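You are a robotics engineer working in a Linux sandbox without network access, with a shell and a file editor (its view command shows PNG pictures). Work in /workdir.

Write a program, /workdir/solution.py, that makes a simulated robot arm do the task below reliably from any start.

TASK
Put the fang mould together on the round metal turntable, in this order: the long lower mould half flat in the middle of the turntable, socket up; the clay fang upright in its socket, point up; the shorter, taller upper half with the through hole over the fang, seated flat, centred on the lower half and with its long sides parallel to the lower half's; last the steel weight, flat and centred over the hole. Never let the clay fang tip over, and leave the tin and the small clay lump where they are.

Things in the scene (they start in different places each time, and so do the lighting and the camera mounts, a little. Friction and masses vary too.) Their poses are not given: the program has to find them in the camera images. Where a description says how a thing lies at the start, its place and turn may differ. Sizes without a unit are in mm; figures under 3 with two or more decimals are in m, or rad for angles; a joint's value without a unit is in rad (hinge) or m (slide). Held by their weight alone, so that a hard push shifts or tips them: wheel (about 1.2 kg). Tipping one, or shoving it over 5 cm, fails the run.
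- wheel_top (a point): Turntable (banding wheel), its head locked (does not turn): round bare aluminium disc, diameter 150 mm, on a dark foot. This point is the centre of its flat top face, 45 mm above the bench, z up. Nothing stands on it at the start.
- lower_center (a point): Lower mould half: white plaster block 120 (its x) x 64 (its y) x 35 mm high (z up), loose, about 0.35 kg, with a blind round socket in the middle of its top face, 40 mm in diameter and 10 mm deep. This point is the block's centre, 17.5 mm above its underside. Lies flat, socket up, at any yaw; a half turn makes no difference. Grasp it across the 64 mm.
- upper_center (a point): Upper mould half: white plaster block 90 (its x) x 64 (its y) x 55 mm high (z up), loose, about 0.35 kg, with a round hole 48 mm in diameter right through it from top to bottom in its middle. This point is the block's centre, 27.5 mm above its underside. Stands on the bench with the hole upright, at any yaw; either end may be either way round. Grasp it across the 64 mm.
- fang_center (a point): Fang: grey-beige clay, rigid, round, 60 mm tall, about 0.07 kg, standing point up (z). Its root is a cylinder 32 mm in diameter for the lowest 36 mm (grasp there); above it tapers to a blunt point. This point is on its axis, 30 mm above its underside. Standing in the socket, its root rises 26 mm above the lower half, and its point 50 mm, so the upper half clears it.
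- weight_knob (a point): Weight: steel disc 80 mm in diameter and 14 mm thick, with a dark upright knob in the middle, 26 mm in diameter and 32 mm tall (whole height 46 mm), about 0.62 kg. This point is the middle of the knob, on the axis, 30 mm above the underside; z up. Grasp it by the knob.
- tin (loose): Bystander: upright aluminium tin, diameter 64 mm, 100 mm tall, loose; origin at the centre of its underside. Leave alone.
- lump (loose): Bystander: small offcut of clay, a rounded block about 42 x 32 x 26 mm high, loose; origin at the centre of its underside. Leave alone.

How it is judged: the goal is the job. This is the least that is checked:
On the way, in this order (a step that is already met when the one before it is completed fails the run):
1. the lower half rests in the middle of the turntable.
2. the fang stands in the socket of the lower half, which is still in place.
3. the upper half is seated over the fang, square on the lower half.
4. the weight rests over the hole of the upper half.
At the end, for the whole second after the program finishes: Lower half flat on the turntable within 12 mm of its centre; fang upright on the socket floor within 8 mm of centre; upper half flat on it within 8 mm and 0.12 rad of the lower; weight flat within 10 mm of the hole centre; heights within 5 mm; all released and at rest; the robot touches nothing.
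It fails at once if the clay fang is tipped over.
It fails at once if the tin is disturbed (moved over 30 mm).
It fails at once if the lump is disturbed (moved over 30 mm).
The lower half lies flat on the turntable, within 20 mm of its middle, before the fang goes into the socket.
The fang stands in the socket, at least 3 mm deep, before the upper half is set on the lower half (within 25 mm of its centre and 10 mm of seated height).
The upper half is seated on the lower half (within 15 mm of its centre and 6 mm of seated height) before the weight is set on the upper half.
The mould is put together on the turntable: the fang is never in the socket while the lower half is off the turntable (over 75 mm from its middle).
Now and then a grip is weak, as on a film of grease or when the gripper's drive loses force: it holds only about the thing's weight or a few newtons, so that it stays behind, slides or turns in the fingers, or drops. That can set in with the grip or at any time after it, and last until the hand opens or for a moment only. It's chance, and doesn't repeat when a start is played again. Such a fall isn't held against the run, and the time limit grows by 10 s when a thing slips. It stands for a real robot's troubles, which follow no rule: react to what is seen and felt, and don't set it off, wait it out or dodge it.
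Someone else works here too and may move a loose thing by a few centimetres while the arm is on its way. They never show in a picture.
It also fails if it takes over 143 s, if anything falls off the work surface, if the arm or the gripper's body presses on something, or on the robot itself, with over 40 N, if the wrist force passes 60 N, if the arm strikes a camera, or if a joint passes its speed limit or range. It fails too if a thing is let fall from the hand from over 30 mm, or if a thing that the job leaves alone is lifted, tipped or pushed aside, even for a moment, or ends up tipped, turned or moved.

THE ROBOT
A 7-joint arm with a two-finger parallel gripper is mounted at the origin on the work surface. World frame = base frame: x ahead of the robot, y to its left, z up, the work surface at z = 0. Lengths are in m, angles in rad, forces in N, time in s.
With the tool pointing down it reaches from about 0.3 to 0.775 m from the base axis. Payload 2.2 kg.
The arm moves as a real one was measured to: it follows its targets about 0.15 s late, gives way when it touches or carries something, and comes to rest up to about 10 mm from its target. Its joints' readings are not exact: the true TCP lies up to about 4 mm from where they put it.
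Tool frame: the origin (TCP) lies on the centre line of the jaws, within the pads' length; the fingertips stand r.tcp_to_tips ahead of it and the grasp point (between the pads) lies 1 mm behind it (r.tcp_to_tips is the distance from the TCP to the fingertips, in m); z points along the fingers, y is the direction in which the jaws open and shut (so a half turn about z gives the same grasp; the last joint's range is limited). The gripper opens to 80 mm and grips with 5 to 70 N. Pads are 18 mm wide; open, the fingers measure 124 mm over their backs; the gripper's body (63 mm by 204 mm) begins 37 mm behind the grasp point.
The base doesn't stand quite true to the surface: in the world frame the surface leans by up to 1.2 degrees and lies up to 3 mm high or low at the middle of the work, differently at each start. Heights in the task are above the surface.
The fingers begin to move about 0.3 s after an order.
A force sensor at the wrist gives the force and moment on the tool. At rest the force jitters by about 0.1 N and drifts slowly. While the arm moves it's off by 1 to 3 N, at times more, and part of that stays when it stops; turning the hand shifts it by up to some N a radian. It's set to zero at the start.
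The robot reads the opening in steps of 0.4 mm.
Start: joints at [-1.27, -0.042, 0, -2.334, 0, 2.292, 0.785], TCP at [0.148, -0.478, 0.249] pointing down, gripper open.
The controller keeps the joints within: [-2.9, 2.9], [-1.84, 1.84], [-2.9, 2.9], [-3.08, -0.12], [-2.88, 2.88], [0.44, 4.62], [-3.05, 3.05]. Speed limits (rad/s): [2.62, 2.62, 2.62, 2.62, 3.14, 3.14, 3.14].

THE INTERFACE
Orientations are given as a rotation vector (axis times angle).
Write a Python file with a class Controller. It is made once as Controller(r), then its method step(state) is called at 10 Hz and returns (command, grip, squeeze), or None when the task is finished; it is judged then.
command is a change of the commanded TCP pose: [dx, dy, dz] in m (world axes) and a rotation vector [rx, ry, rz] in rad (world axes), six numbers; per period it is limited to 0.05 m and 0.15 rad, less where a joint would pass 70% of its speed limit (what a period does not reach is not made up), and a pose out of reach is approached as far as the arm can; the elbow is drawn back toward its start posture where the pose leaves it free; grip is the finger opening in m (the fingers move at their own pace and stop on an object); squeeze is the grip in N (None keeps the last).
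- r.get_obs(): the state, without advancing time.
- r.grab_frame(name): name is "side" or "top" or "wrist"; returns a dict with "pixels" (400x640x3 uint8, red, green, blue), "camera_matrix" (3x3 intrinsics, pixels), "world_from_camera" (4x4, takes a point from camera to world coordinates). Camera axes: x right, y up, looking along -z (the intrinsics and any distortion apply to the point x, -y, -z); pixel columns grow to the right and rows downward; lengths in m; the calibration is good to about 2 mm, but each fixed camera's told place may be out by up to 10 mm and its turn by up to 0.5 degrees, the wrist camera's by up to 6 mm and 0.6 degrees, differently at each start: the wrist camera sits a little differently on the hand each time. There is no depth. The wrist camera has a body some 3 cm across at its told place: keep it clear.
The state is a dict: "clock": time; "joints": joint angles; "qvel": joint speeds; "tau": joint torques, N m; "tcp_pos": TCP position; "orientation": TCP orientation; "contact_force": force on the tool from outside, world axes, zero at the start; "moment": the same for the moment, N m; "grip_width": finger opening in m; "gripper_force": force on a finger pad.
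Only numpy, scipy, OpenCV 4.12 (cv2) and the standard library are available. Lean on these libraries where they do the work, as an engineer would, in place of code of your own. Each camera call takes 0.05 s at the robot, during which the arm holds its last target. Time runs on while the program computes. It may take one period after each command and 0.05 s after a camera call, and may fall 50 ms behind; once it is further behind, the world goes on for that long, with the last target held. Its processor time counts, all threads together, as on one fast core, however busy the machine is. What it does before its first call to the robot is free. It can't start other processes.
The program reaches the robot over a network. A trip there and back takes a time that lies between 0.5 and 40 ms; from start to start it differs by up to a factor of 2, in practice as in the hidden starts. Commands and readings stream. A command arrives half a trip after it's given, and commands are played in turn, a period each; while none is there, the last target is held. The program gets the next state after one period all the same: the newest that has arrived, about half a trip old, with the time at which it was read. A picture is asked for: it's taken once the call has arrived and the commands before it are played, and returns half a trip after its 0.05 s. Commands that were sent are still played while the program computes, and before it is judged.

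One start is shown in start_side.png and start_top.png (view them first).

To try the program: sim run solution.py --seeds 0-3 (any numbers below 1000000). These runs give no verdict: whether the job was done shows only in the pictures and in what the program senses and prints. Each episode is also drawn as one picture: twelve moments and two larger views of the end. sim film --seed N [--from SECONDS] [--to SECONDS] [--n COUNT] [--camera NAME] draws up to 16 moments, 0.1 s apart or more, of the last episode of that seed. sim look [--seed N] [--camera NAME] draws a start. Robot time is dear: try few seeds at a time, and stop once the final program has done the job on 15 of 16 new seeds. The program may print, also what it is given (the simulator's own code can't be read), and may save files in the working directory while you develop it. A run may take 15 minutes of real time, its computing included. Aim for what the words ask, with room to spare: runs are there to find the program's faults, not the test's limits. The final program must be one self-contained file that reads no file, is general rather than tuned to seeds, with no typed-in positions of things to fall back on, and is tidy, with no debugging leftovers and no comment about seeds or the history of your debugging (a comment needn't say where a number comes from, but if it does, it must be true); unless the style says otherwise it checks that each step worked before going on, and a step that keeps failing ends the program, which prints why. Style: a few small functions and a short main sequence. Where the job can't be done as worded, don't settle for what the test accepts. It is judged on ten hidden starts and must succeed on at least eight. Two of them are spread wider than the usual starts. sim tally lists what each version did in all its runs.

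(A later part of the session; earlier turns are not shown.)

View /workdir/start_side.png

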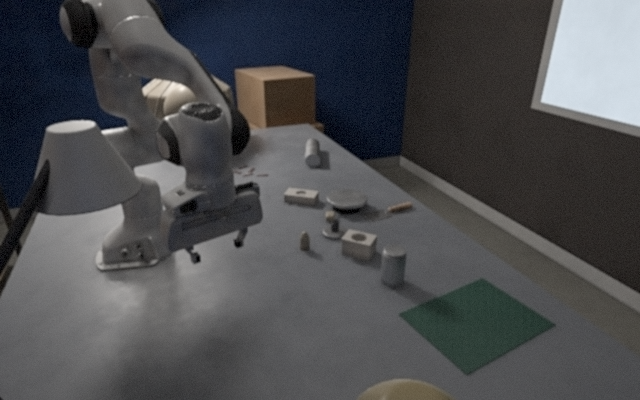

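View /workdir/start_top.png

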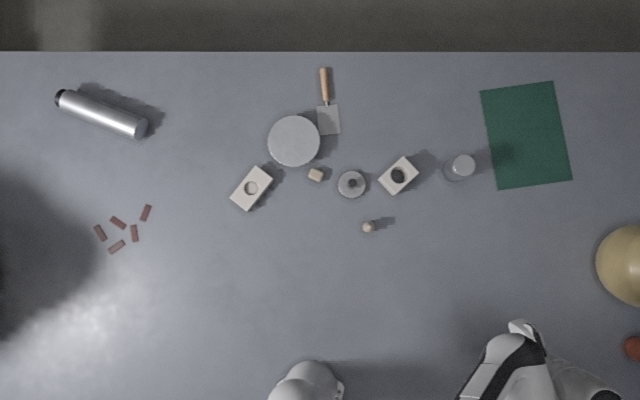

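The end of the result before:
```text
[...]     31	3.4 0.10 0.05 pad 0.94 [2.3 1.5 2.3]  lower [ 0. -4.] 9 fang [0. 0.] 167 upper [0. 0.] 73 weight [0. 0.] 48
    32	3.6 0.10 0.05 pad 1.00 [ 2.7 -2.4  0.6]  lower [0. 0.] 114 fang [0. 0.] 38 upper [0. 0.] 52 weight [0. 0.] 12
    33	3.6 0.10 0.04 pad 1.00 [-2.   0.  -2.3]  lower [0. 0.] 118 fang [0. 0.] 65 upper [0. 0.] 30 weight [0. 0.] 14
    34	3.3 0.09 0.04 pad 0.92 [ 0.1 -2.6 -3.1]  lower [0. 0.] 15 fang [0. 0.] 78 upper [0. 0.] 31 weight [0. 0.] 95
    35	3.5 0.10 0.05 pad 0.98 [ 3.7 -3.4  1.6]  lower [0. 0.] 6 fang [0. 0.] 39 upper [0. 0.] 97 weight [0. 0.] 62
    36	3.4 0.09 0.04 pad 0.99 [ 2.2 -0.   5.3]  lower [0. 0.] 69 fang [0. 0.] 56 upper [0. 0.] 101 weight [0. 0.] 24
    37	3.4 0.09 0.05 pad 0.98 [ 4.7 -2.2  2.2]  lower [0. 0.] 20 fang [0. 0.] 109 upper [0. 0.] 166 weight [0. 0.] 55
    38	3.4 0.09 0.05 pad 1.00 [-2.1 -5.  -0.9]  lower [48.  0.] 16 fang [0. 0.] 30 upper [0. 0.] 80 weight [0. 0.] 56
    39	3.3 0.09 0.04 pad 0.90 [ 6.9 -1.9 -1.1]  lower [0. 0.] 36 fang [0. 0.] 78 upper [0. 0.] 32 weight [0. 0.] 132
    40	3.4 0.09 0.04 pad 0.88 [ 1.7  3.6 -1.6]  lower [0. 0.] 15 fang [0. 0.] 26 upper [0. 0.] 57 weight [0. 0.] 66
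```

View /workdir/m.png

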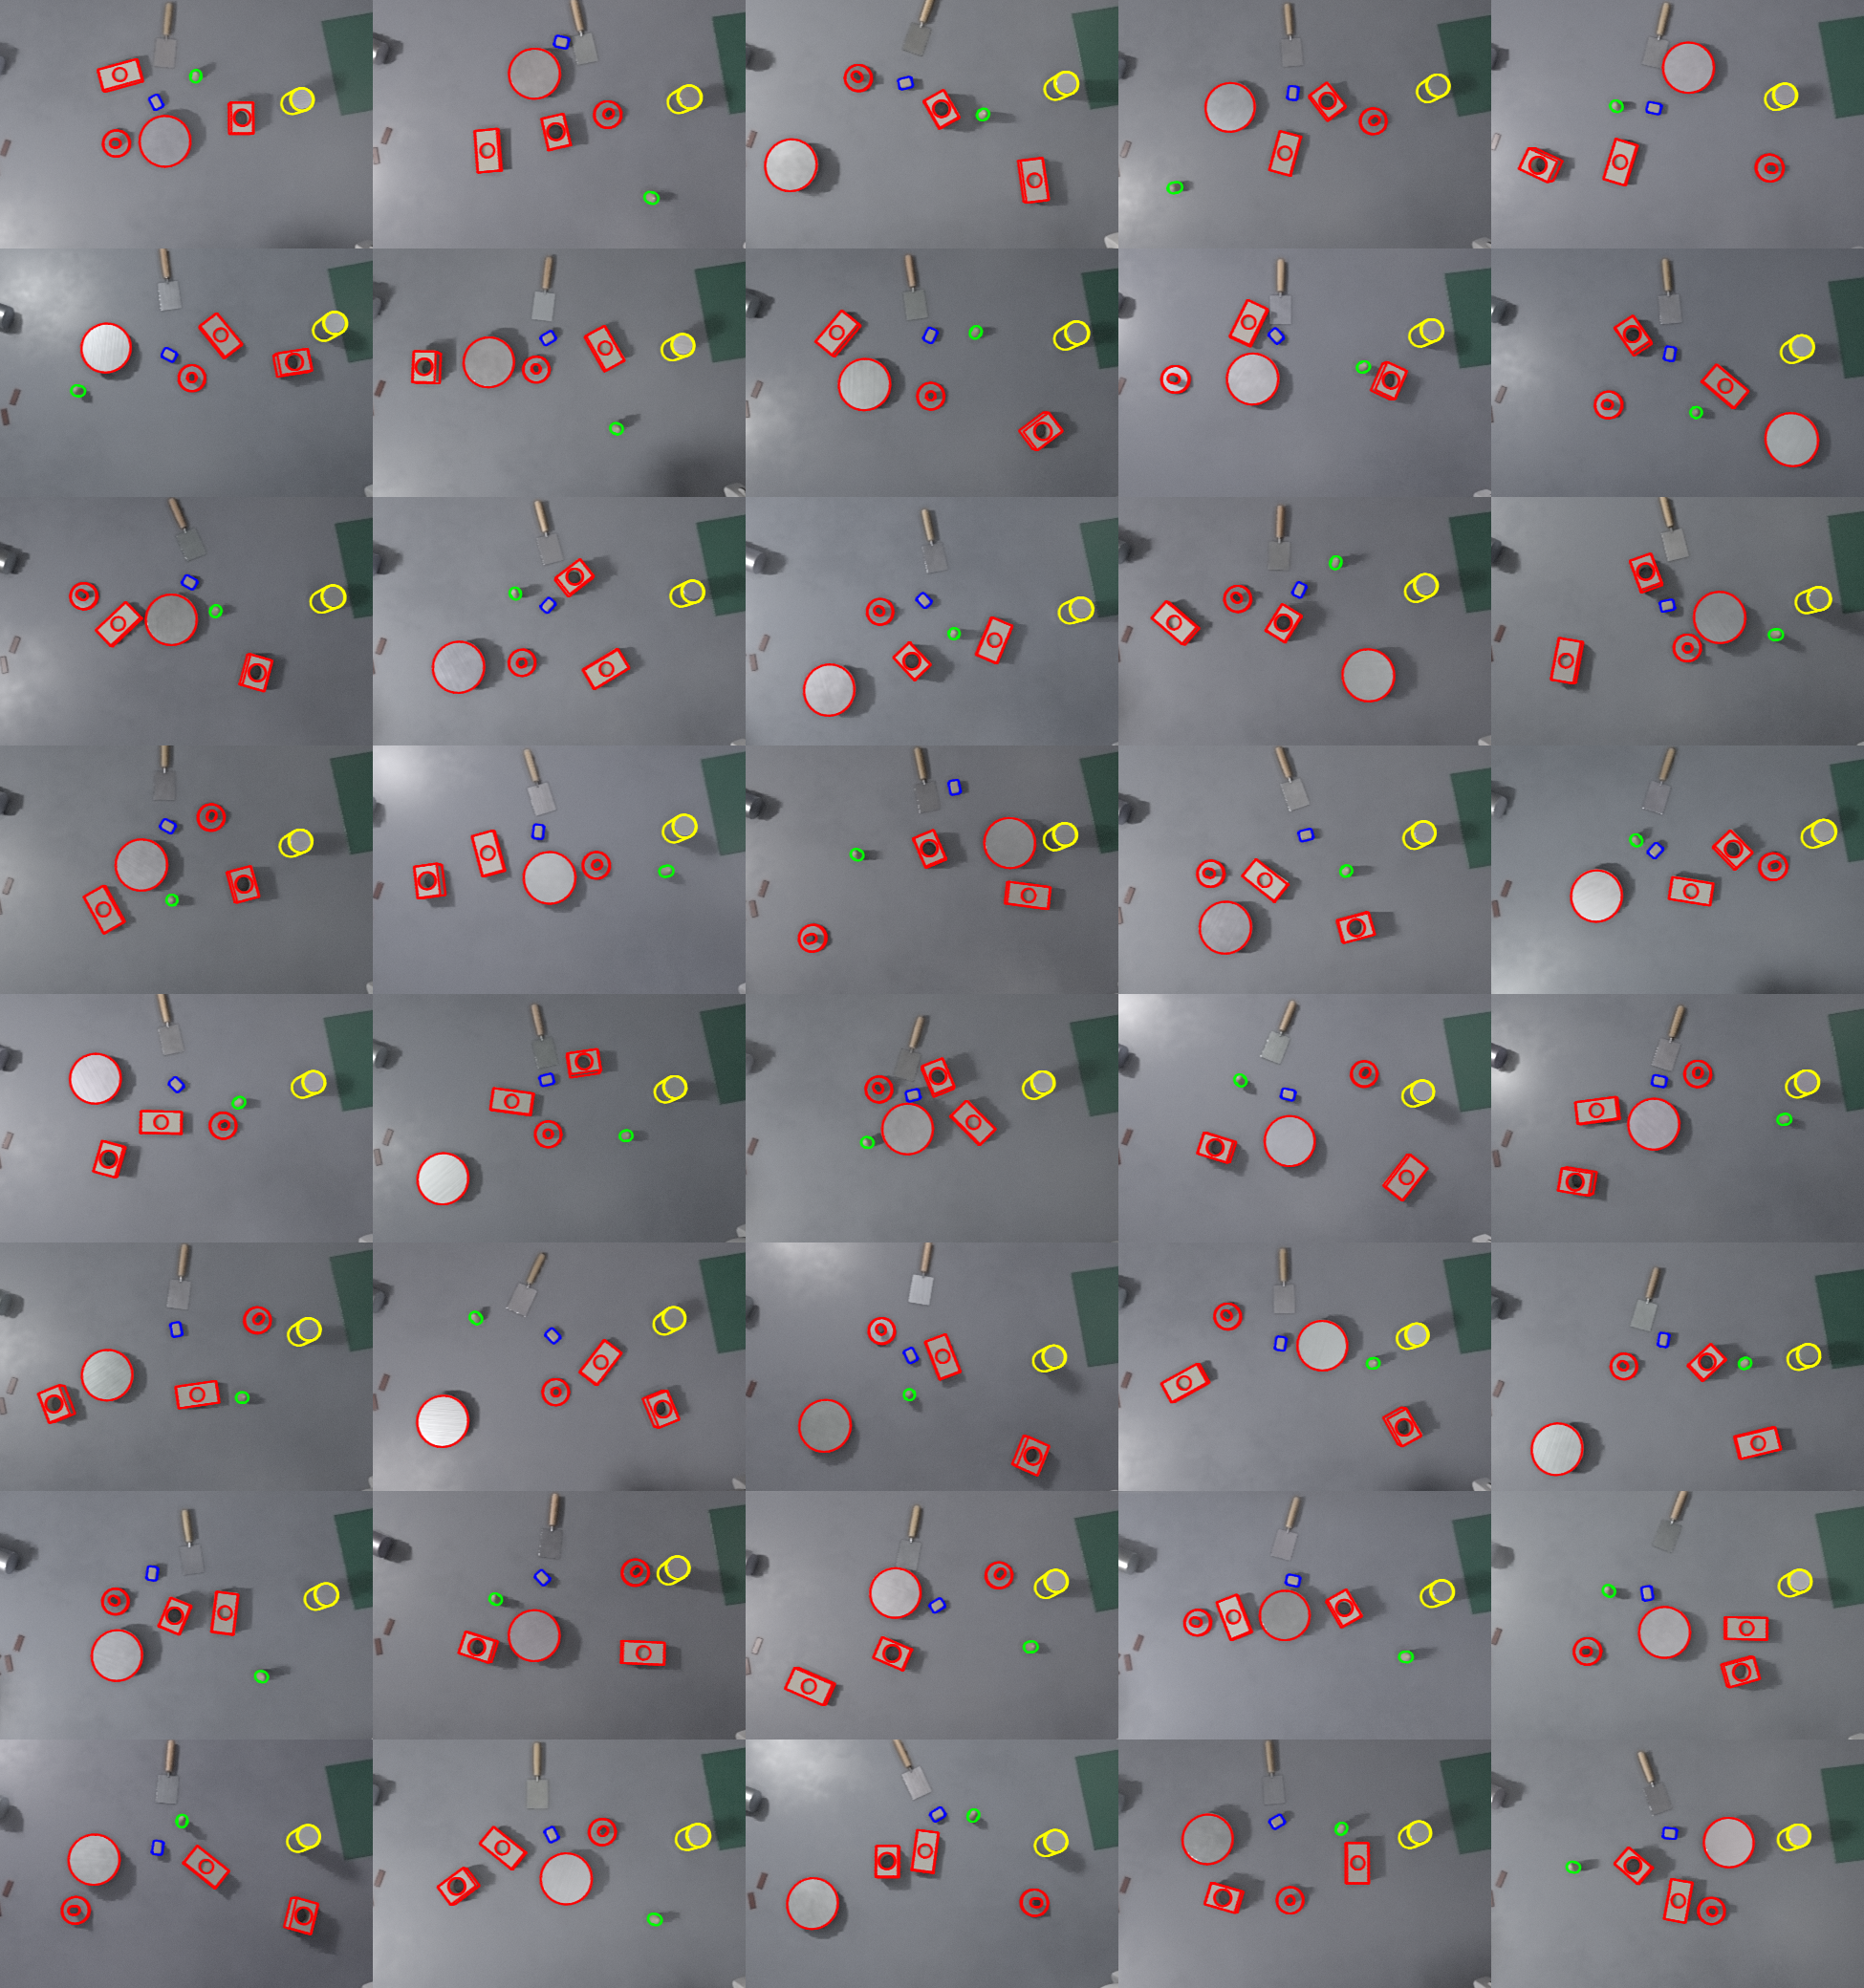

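```bash
cd /workdir; cat > inj.py <<'E'

_D=Controller
class Controller(_D):
    n={};left=0
    def step(s,st):
        c=super().step(st)
        if c is None: return c
        w,l=_REC['log'][-1][2],s.arm.load
        for k in INJ:
            if l==k[0] and k[1] in w:
                s.n[k]=s.n.get(k,0)+1
                if s.n[k]==k[2]: s.left=3;print('INJECT',k,round(st['clock'],1))
        if s.left: s.left-=1;return c[0],st['grip_width']+.004,c[2]
        return c
E
cat solution.py devtail.py > dev.py
(cat dev.py; echo "INJ=[('lower','carry',12),('weight','carry',10)]"; cat inj.py) > injA.py
(cat dev.py; echo "INJ=[('fang','pick.lift',1),('upper','carry',8)]"; cat inj.py) > injB.py
sim run dev.py --seeds 8; sim run injA.py --seeds 11; sim run injB.py --seeds 12
```

```text
seed 8: ran (107.73 s, 4.58 s of it while the program computed)
  peaks (forces smoothed over 0.04 s; joint_speed as a share of its limit): {'wrist_N': 8.35, 'joint_speed': 0.4}; upsets: ['lower was moved 16 mm at 11.9 s']
  printed:
    Setback at 13.2 s: the lower has been moved
    The lower is seated, 1.1 mm off centre.
    The fang is seated, 1.5 mm off centre.
    Setback at 54.0 s: the grip on the upper is weak
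    Setback at 66.4 s: the grip on the upper is weak
    The upper is seated, 1.6 mm off centre.
    The weight is seated, 1.3 mm off centre.
    The mould is put together.
    data/r1799220972118695041.pk
seed 8 drawn, picture: /workdir/pics/film_76_8.png
1 run
seed 11: ran (107.28 s, 5.2 s of it while the program computed)
  peaks (forces smoothed over 0.04 s; joint_speed as a share of its limit): {'wrist_N': 6.46, 'joint_speed': 0.28}
  printed:
    INJECT ('lower', 'carry', 12) 16.3
    Setback at 17.1 s: the lower slipped out of the fingers
    The lower is seated, 1.9 mm off centre.
    The fang is seated, 0.9 mm off centre.
    The upper is seated, 0.8 mm off centre.
    INJECT ('weight', 'carry', 10) 86.0
    Setback at 86.8 s: the weight slipped out of the fingers
    The weight is seated, 1.2 mm off centre.
    The mould is put together.
    data/r1799221068298263034.pk
seed 11 drawn, picture: /workdir/pics/film_77_11.png
1 run
seed 12: ran (122.06 s, 10.29 s of it while the program computed)
  peaks (forces smoothed over 0.04 s; joint_speed as a share of its limit): {'wrist_N': 16.52, 'joint_speed': 0.25}
  printed:
    The lower is seated, 1.8 mm off centre.
    INJECT ('fang', 'pick.lift', 1) 33.6
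    Setback at 34.5 s: the grip on the fang is weak
    The fang is seated, 1.7 mm off centre.
    INJECT ('upper', 'carry', 8) 64.6
    Setback at 65.4 s: the upper slipped out of the fingers
    Setback at 72.1 s: the upper is not where it was expected
    Setback at 89.9 s: the upper is not where it was expected
    Setback at 91.7 s: the lower is 17 mm off centre, 1 mm high, 0.00 rad askew
    The lower is seated, 1.0 mm off centre.
    Setback at 109.3 s: the upper is not where it was expected
    Giving up: too many setbacks.
    data/r1799221176113798200.pk
seed 12 drawn, picture: /workdir/pics/film_78_12.png
1 run
```

```bash
cd /workdir; python3 an.py log 5041 52 56.5; python3 an.py log 5041 64.5 66.6;  python3 an.py fit 5041 50 80 | grep held | awk '!s[$1]++'; sim film --seed 12 --from 64 --to 73 --n 12 --camera side; python3 an.py fit 8200 66 122
```

View /workdir/m.png

```text
52.1 assemble.pick.reach_for.approach.descend.pause z43.7 [-0.1  0.1  4.1] [ 2.5  0.1 -0.2] w80.1 g0 
52.2 assemble.pick.reach_for.approach.descend.pause z42.1 [ 0.1 -0.1  2.5] [ 2.6 -0.3 -0. ] w80.1 g0 
52.3 assemble.pick.reach_for.approach.descend.pause z40.7 [ 0.1 -0.2  1.1] [ 2.3  0.4 -0.1] w80.1 g0 
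52.4 assemble.pick.grip     z40.3 [ 0.3 -0.2  0.7] [ 2.4  0.5 -0.1] w80.1 g0 
52.5 assemble.pick.grip     z40.4 [ 0.5 -0.2  0.9] [2.5 0.3 0.1] w80.1 g0 
52.6 assemble.pick.grip     z40.5 [ 0.6 -0.2  1. ] [2.3 0.1 0.2] w80.1 g0 
52.7 assemble.pick.grip     z40.5 [ 0.6 -0.2  1. ] [2.4 0.2 0.2] w80.1 g0 
52.8 assemble.pick.grip     z40.5 [ 0.6 -0.2  1. ] [ 2.4 -0.   0. ] w76.7 g0 
52.9 assemble.pick.grip     z40.6 [ 0.7 -0.4  1. ] [ 2.7 -0.4 -0.6] w67.7 g0 
53.0 assemble.pick.grip     z40.6 [ 0.6 -0.6  1. ] [1.7 0.  0.4] w63.9 g60 
53.1 assemble.pick.lift.rise.move z40.6 [ 0.7 -0.7 -0.3] [2.7 0.7 0.5] w63.9 g45 upper
53.2 assemble.pick.lift.rise.move z40.6 [ 0.7 -0.7 -4. ] [ 2.  -0.1  0.4] w63.9 g14 upper
53.3 assemble.pick.lift.rise.move z40.7 [ 0.7 -0.7 -8.9] [ 2.5  0.1 -1.4] w63.9 g14 upper
53.4 assemble.pick.lift.rise.move z41.8 [  1.2  -0.7 -12.8] [ 2.   0.7 -1.5] w63.9 g14 upper
53.5 assemble.pick.lift.rise.move z45.3 [  2.8  -0.7 -12.9] [ 1.8  0.8 -1.4] w63.9 g14 upper
53.6 assemble.pick.lift.rise.move z50.6 [ 4.7 -0.9 -8.9] [ 1.7  1.1 -0.6] w63.9 g14 upper
53.7 assemble.pick.pause    z55.9 [ 5.7 -1.2 -3.7] [ 2.7  0.9 -0.9] w63.9 g14 upper
53.8 assemble.pick.pause    z59.5 [ 5.2 -1.3 -0. ] [ 2.8 -0.2 -1.4] w63.9 g14 upper
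53.9 assemble.pick.pause    z60.9 [ 3.7 -1.3  1.4] [ 3.2 -0.6 -0.8] w63.9 g14 upper
54.0 recover.put_back.descend z61.0 [ 1.7 -0.5  3.5] [ 3.5 -0.3 -0.2] w63.9 g14 upper
54.2 recover.put_back.descend z60.9 [ 0.5 -0.1  5.6] [ 3.6 -0.4  0.5] w63.9 g14 upper
54.3 recover.put_back.descend z60.8 [ 0.1 -0.   9. ] [ 4.  -0.5  0.7] w63.9 g14 upper
54.4 recover.put_back.descend z60.5 [-0.6 -0.1 11.2] [ 3.3 -0.4  1. ] w63.9 g14 upper
54.5 recover.put_back.descend z60.1 [-1.4 -0.2 12.9] [ 3.2 -0.6  1.1] w63.9 g14 upper
54.6 recover.put_back.descend z59.0 [-2.7 -0.2 14.1] [ 2.8 -1.2  0.8] w63.9 g14 upper
54.7 recover.put_back.descend z57.7 [-3.7 -0.  14. ] [ 2.8 -1.2  0.8] w63.9 g14 upper
54.8 recover.put_back.descend z56.0 [-4.3  0.4 13.4] [ 2.6 -0.6  1.6] w63.9 g14 upper
54.9 recover.put_back.descend z54.0 [-4.9  1.1 12.3] [ 2.8 -1.3  1.1] w63.9 g14 upper
55.0 recover.put_back.descend z52.6 [-5.2  1.6 11.8] [ 2.6 -0.8  0.9] w63.9 g14 upper
55.1 recover.put_back.descend z52.0 [-5.   1.7 12.1] [ 2.4 -0.9  1.3] w63.9 g14 upper
55.2 recover.put_back.descend z51.4 [-4.3  1.8 12.4] [ 2.3 -0.6  1.1] w63.9 g14 upper
55.3 recover.put_back.descend z50.5 [-3.3  1.8 12.4] [1.8 0.  1.6] w63.9 g14 upper
55.4 recover.put_back.descend z49.5 [-2.3  1.9 12.3] [1.9 0.4 1.8] w63.9 g14 upper
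55.5 recover.put_back.descend z48.5 [-1.5  1.9 12.2] [2.2 1.  1.6] w63.9 g14 upper
55.6 recover.put_back.descend z47.7 [-0.9  1.8 12.3] [2.3 0.6 1.4] w63.9 g14 upper
55.7 recover.put_back.descend z46.8 [-0.6  1.7 12.3] [2.2 1.  1.4] w63.9 g14 upper
55.8 recover.put_back.descend z45.9 [-0.5  1.7 12.4] [2.8 1.6 1.3] w63.9 g14 upper
55.9 recover.put_back.descend z45.1 [-0.5  1.5 12.4] [2.3 1.6 1.7] w63.9 g14 upper
56.0 recover.put_back.descend z44.3 [-0.6  1.4 12.5] [2.5 1.6 1.2] w63.9 g14 upper
56.1 recover.put_back.descend z43.5 [-0.8  1.1 12.6] [2.4 1.6 1.3] w63.9 g14 upper
56.2 recover.put_back.descend z42.7 [-1.   0.8 13.6] [2.7 1.6 1.6] w63.9 g14 upper
56.3 recover.put_back.descend z41.9 [-1.1  0.7 14.7] [2.3 1.3 1.5] w63.9 g14 upper
56.4 recover.put_back.descend z41.0 [-1.2  0.7 15.5] [2.3 1.3 1.9] w63.9 g14 upper
56.5 recover.put_back.descend z39.5 [-1.2  0.7 15.8] [2.  1.5 2.6] w63.9 g14 upper
64.6 assemble.pick.reach_for.approach.descend.pause z42.6 [0.1 0.1 2.8] [2.5 0.  0.1] w80.1 g0 
64.7 assemble.pick.reach_for.approach.descend.pause z41.6 [ 0.5 -0.1  1.9] [ 2.5  0.1 -0.1] w80.1 g0 
64.8 assemble.pick.grip     z41.2 [ 0.7 -0.2  1.4] [2.5 0.3 0. ] w80.1 g0 
64.9 assemble.pick.grip     z41.2 [ 0.8 -0.2  1.4] [ 2.6  0.2 -0.1] w80.1 g0 
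65.0 assemble.pick.grip     z41.2 [ 0.9 -0.2  1.4] [ 2.6 -0.  -0. ] w80.1 g0 
65.1 assemble.pick.grip     z41.2 [ 0.9 -0.2  1.4] [2.2 0.2 0.3] w80.1 g0 
65.2 assemble.pick.grip     z41.2 [ 0.9 -0.2  1.4] [2.4 0.4 0.2] w76.7 g0 
65.3 assemble.pick.grip     z41.2 [ 0.9 -0.2  1.4] [2.3 0.2 0.2] w67.7 g0 
65.4 assemble.pick.grip     z41.2 [ 0.9 -0.2  1.5] [ 2.6 -0.  -0.2] w63.5 g60 
65.5 assemble.pick.lift.rise.move z41.2 [ 0.9 -0.2  0.1] [ 2.5  0.1 -0. ] w63.5 g60 upper
65.6 assemble.pick.lift.rise.move z41.2 [ 0.9 -0.2 -3.6] [2.5 0.  0.1] w63.5 g60 upper
65.7 assemble.pick.lift.rise.move z41.3 [ 0.9 -0.2 -8.5] [ 2.9  0.1 -1.3] w63.5 g60 upper
65.8 assemble.pick.lift.rise.move z41.7 [  1.1  -0.3 -13. ] [ 2.1  0.2 -3.1] w63.5 g60 upper
65.9 assemble.pick.lift.rise.move z44.0 [  2.   -0.6 -14.4] [ 2.1  0.9 -3.4] w63.5 g60 upper
66.0 assemble.pick.lift.rise.move z48.9 [  3.8  -1.3 -10.9] [ 4.   0.1 -2.9] w63.5 g60 upper
66.1 assemble.pick.pause    z54.3 [ 5.5 -1.9 -5.5] [ 2.1  0.1 -3.3] w63.5 g60 upper
66.2 assemble.pick.pause    z58.1 [ 5.4 -1.9 -1.7] [ 2.8 -0.5 -3.2] w63.5 g60 upper
66.3 assemble.pick.pause    z59.3 [ 3.6 -1.2 -0.5] [ 3.  -0.2 -2.9] w63.5 g60 upper
66.4 recover.put_back.descend z59.1 [ 0.7 -0.2  1.1] [ 2.7  0.  -3.6] w63.5 g60 upper
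66.5 recover.put_back.descend z58.6 [-1.2  0.5  2. ] [ 2.6 -0.1 -3.1] w63.5 g60 upper
54.0 upper   q0.86 [ 621.  -248.    19.4] yaw 6.0 pitch -0.7 held [-4.1 -0.3 -3.9]
66.4 upper   q0.94 [ 622.2 -249.2   15. ] yaw 5.7 pitch -4.8 held [ 1.1 -0.5 -5.7]
77.9 upper   q0.98 [ 620.4 -244.9   20.8] yaw 5.8 pitch -0.3 held [-1.4 -0.3 -0.2]
79.1 upper   q1.00 [ 613.9 -243.7  159.3] yaw 6.2 pitch -0.6 held [-1.5 -1.1 -3.7]
picture: /workdir/pics/part_0_12.png
68.6 upper   q0.70 [391.1 338.8  23.8] yaw 39.1 pitch -0.0  [ 8.2  2.3 23.8]
68.6 upper   q0.70 [391.3 338.8  24.5] yaw 39.2 pitch -0.0  [ -3.6  -3.6 -17.9]
68.6 upper   q0.75 [414.4 346.4  68.3] yaw 39.6 pitch 0.1  [ 2.7  2.7 -9.4]
70.1 upper   q0.73 [405.1 354.1  65.6] yaw 39.4 pitch 0.0  [-2.  -1.9 -2.7]
70.1 weight  q0.87 [562.  294.2  -1.7] yaw -0.0 pitch -0.1  [-1.   0.5  1. ]
72.1 upper   q0.61 [414.6 368.3  63.7] yaw 39.3 pitch -0.0  [-1.4 -0.2 -2. ]
73.7 upper   q0.70 [391.3 338.6  23.7] yaw 39.3 pitch 0.0  [11.3 12.1 23.7]
73.7 upper   q0.66 [412.4 358.4  37.4] yaw 39.0 pitch 0.1  [ 1.2 -0.5 -5. ]
73.7 upper   q0.56 [419.7 352.5  80. ] yaw 39.2 pitch -0.0  [ 3.7 -2.8  2.3]
74.9 upper   q0.76 [391.1 338.6  23.7] yaw 39.3 pitch 0.0  [-0.2 -0.1  0. ]
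74.9 weight  q0.61 [550.6 303.2  22.4] yaw 0.0 pitch 0.0  [ 0.6  0.6 -1.3]
77.5 upper   q0.67 [391.6 337.5  22.6] yaw 39.3 pitch -0.1  [-1.9 -1.1 -1.1]
80.5 upper   q0.49 [390.8 336.8  36.1] yaw 39.3 pitch -0.4 held [-0.4 -0.5 -0.4]
80.5 upper   q0.13 [401.  346.2  54.1] yaw 39.3 pitch -26.4 held [-0.3  0.6  0.1]
80.5 upper   q0.21 [403.1 347.4  48.7] yaw 39.3 pitch -26.1 held [-0.2  0.2  0.1]
80.5 upper   q0.19 [404.8 348.3  42.8] yaw 39.3 pitch -25.8 held [-0.6 -0.6 -0.5]
80.5 upper   q0.20 [398.7 342.9  46.8] yaw 39.3 pitch -17.5 held [ 0.1 -0.5 -0.7]
80.5 upper   q0.25 [400.5 344.   41.9] yaw 39.3 pitch -17.7 held [ 0.5 -0.5  0. ]
80.5 upper   q0.20 [401.2 344.9  36.9] yaw 39.3 pitch -16.6 held [-0.3 -0.8  0.7]
80.5 upper   q0.31 [396.1 341.   42.8] yaw 39.2 pitch -9.6 held [0.9 0.4 1.2]
80.5 upper   q0.31 [392.5 338.2  35.6] yaw 39.5 pitch -3.2 held [-3.4 -3.1 -0.2]
80.5 upper   q0.18 [397.  342.1  32.2] yaw 39.3 pitch -8.5 held [0.3 0.2 2.3]
80.5 upper   q0.49 [390.8 336.8  36.1] yaw 39.3 pitch -0.4 held [-0.4 -0.5 -0.4]
80.5 upper   q0.18 [390.9 336.6  30.2] yaw 39.3 pitch -0.1 held [-0.3 -0.7 -0.3]
80.5 upper   q0.17 [391.9 337.3  26.3] yaw 39.3 pitch -0.1 held [ 0.6 -0.1  1.8]
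80.5 upper   q0.25 [386.  333.7  31.9] yaw 39.3 pitch 8.5 held [-0.6  0.1 -0.3]
80.5 upper   q0.18 [386.1 332.7  26.6] yaw 39.3 pitch 8.2 held [ 0.2 -0.3  0.3]
80.5 upper   q0.13 [386.3 332.3  22. ] yaw 39.3 pitch 7.8 held [ 1.  -0.2  1.7]
80.5 upper   q0.16 [381.4 329.9  28.5] yaw 39.3 pitch 16.0 held [-0.2  0.4 -0.4]
80.5 upper   q0.26 [380.7 328.3  24.3] yaw 39.3 pitch 16.4 held [ 0.5 -0.1  1.3]
80.5 upper   q0.20 [380.4 327.6  18.3] yaw 39.3 pitch 16.8 held [1.5 0.3 1. ]
80.5 upper   q0.17 [376.3 325.1  27.5] yaw 39.3 pitch 24.7 held [0.1 0.  1.1]
80.5 upper   q0.18 [374.8 323.4  22. ] yaw 39.3 pitch 26.1 held [ 0.6 -0.1  1. ]
80.5 upper   q0.32 [370.7 321.   10.3] yaw 39.2 pitch 24.6 held [-1.6 -0.9 -5.2]
82.1 upper   q0.48 [388.4 334.4 153.4] yaw 39.1 pitch 0.1 held [-0.1 -0.1  0.1]
82.1 upper   q0.23 [398.1 342.2 171.1] yaw 39.3 pitch -24.7 held [-0.8 -0.8  0.8]
82.1 upper   q0.14 [401.2 344.1 164.1] yaw 39.2 pitch -26.1 held [ 0.4 -0.5 -0.8]
82.1 upper   q0.16 [403.  346.6 158.4] yaw 39.3 pitch -25.8 held [ 0.1  0.3 -1.2]
82.1 upper   q0.23 [395.1 340.2 163.7] yaw 39.4 pitch -15.7 held [-1.  -0.5 -0.3]
82.1 upper   q0.13 [397.2 341.8 157.5] yaw 39.3 pitch -16.9 held [-0.3 -0.1 -0.7]
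82.1 upper   q0.21 [397.7 342.3 152.8] yaw 39.3 pitch -16.2 held [-1.1 -0.7  0.3]
82.1 upper   q0.16 [391.4 337.9 157.7] yaw 39.2 pitch -8.4 held [-1.2  0.1 -0.5]
82.1 upper   q0.52 [388.5 334.4 153.1] yaw 39.3 pitch -0.3 held [-4.8 -4.   0.8]
82.1 upper   q0.28 [394.5 339.4 148.5] yaw 39.3 pitch -8.0 held [0.6 0.5 2.1]
82.1 upper   q0.48 [388.4 334.4 153.4] yaw 39.1 pitch 0.1 held [-0.1 -0.1  0.1]
82.1 upper   q0.13 [388.9 335.  148. ] yaw 39.3 pitch 0.1 held [0.5 0.5 0.8]
82.1 upper   q0.18 [388.9 334.5 140.9] yaw 39.2 pitch 1.5 held [ 0.4  0.  -0.3]
82.1 upper   q0.17 [383.4 331.4 150.2] yaw 39.2 pitch 9.3 held [-0.4  0.8  1.1]
82.1 upper   q0.16 [383.4 330.3 143.7] yaw 39.2 pitch 9.3 held [0.3 0.2 0.6]
82.1 upper   q0.23 [383.4 329.1 138.8] yaw 39.3 pitch 8.7 held [ 1.  -0.4  1.6]
82.1 upper   q0.18 [378.3 326.6 148.2] yaw 39.3 pitch 16.9 held [-0.4  0.1  2.4]
82.1 upper   q0.23 [378.1 325.2 141.5] yaw 39.3 pitch 17.1 held [ 0.7 -0.2  1.5]
82.1 upper   q0.23 [377.  324.2 137.2] yaw 39.3 pitch 17.6 held [ 1.  -0.1  2.9]
82.1 upper   q0.17 [373.4 322.8 144.2] yaw 39.3 pitch 25.2 held [0.1 0.7 0.6]
82.1 upper   q0.23 [372.6 320.6 138.7] yaw 39.3 pitch 25.9 held [1.2 0.2 0.4]
82.1 upper   q0.34 [367.8 318.1 128.6] yaw 39.2 pitch 25.9 held [-1.5 -0.7 -4.2]
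84.3 upper   q0.53 [403.3 347.5 131.4] yaw 40.2 pitch 0.4 held [-0.1 -0.1 -0. ]
84.3 upper   q0.16 [412.6 356.1 148.1] yaw 40.3 pitch -24.4 held [-1.  -0.2 -0.4]
84.3 upper   q0.14 [414.6 358.3 142.9] yaw 40.2 pitch -24.7 held [-1.   0.3 -0.2]
84.3 upper   q0.14 [417.3 359.5 137.8] yaw 40.3 pitch -25.5 held [-0.3 -0.1  0.1]
84.3 upper   q0.17 [410.3 353.6 142.2] yaw 40.2 pitch -15.8 held [-0.6 -0.3  0.1]
84.3 upper   q0.16 [412.3 354.6 136.6] yaw 40.2 pitch -16.7 held [ 0.1 -0.5  0.2]
84.3 upper   q0.18 [413.1 355.9 130.4] yaw 40.3 pitch -16.2 held [-0.5 -0.3 -0.3]
84.3 upper   q0.16 [406.6 351.2 135.6] yaw 40.3 pitch -8.4 held [-0.8  0.2 -0.9]
84.3 upper   q0.32 [406.  349.7 130.3] yaw 40.4 pitch -3.8 held [-2.1 -1.9 -0.3]
84.3 upper   q0.24 [409.1 352.3 126.6] yaw 40.2 pitch -7.5 held [0.3 0.2 2. ]
84.3 upper   q0.53 [403.3 347.5 131.4] yaw 40.2 pitch 0.4 held [-0.1 -0.1 -0. ]
84.3 upper   q0.19 [404.  348.2 126.1] yaw 40.2 pitch 0.5 held [0.6 0.7 0.6]
84.3 upper   q0.12 [404.5 348.1 120.1] yaw 40.2 pitch 0.9 held [1.1 0.6 0.6]
84.3 upper   q0.20 [398.5 343.8 127.2] yaw 40.2 pitch 9.5 held [-0.4  0.1 -0.1]
84.3 upper   q0.21 [398.4 342.7 122.1] yaw 40.2 pitch 9.3 held [ 0.3 -0.4  0.7]
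84.3 upper   q0.20 [398.6 342.3 117.2] yaw 40.2 pitch 8.9 held [ 1.2 -0.1  1.7]
84.3 upper   q0.21 [393.4 339.5 126. ] yaw 40.2 pitch 17.4 held [-0.5  0.   1.9]
84.3 upper   q0.20 [393.2 338.3 119. ] yaw 40.2 pitch 17.6 held [0.7 0.  0.6]
84.3 upper   q0.23 [391.6 337.1 112.6] yaw 40.2 pitch 17.4 held [ 0.5 -0.  -0.1]
84.3 upper   q0.20 [388.6 335.3 123.3] yaw 40.1 pitch 25.9 held [-0.   0.3  1.3]
84.3 upper   q0.24 [387.5 333.1 116.7] yaw 40.2 pitch 26.7 held [ 1.  -0.1  0.1]
84.3 upper   q0.36 [383.  331.7 109.3] yaw 40.1 pitch 25.4 held [-1.6  0.2 -1.9]
89.9 upper   q0.63 [419.7 359.   74.5] yaw 44.4 pitch 0.1  [ 0.   0.  -3.2]
90.9 upper   q0.78 [405.7 347.8  23.4] yaw 44.3 pitch -0.0  [ 6.5  9.2 23.4]
90.9 upper   q0.64 [411.4 356.7  46.2] yaw 44.3 pitch -0.1  [0.1 1.3 3.8]
90.9 upper   q0.62 [420.5 370.8  81.4] yaw 44.2 pitch -0.0  [-0.3  2.2  3.7]
91.7 upper   q0.80 [405.2 347.3  23.2] yaw 44.5 pitch -0.1  [-0.5 -0.4 -0.2]
91.7 lower   q1.00 [415.2 357.2  43.2] yaw 44.2 pitch -0.0  [ 4.  -1.8  0.5]
92.6 lower   q0.97 [415.6 357.5  42.3] yaw 44.3 pitch -0.1  [-0.8 -0.9 -0.9]
92.6 upper   q0.07 [397.9 332.1  -2.7] yaw 44.8 pitch 0.0  [ 1.   0.4 -0. ]
92.6 weight  q0.88 [562.1 294.   -1.6] yaw -0.0 pitch -0.1  [-1.1  1.   1. ]
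95.4 lower   q0.92 [416.1 356.5  43.3] yaw 44.2 pitch 0.4  [-0.8  0.2  0.9]
98.2 lower   q0.93 [416.5 356.7  60.1] yaw 44.1 pitch -0.6 held [ 0.3 -0.3  0.2]
99.2 lower   q0.89 [413.6 354.2 152.5] yaw 44.0 pitch -0.1 held [-0.3 -0.  -0.2]
102.9 lower   q0.91 [404.5 347.1  63.2] yaw -11.6 pitch -0.3 held [ 0.  -0.  -0.1]
107.1 lower   q0.95 [403.3 346.5  42.1] yaw -10.8 pitch -0.3  [ 0.7  0.2 -0.2]
107.1 wheel   q1.00 [404.3 346.5  -2.2] yaw -0.0 pitch -0.0  [-0.7  0.2  0.4]
109.3 upper   q0.47 [403.4 333.6  23.5] yaw 35.0 pitch -0.0  [-0.7 -0.5  0.4]
110.3 upper   q0.69 [378.4 343.8   2.6] yaw -11.2 pitch 0.0  [1.9 1.3 2.6]
110.3 upper   q0.65 [416.9 347.4  35.5] yaw -10.9 pitch -0.0  [ 0.8  0.  -7.3]
110.3 upper   q0.62 [413.4 346.2  83.6] yaw -10.9 pitch -0.0  [-0.3 -2.3  6.5]
120.1 upper   q0.95 [381.4  43.3   1.7] yaw 62.6 pitch -0.0  [-1.  -0.7  1.7]
120.1 upper   q0.63 [383.5  41.3  34.7] yaw 62.6 pitch 0.0  [-2.6 -1.5 -8.1]
120.1 upper   q0.53 [388.   37.9  66.5] yaw 62.8 pitch 0.0  [ -6.5   1.2 -10.6]
```

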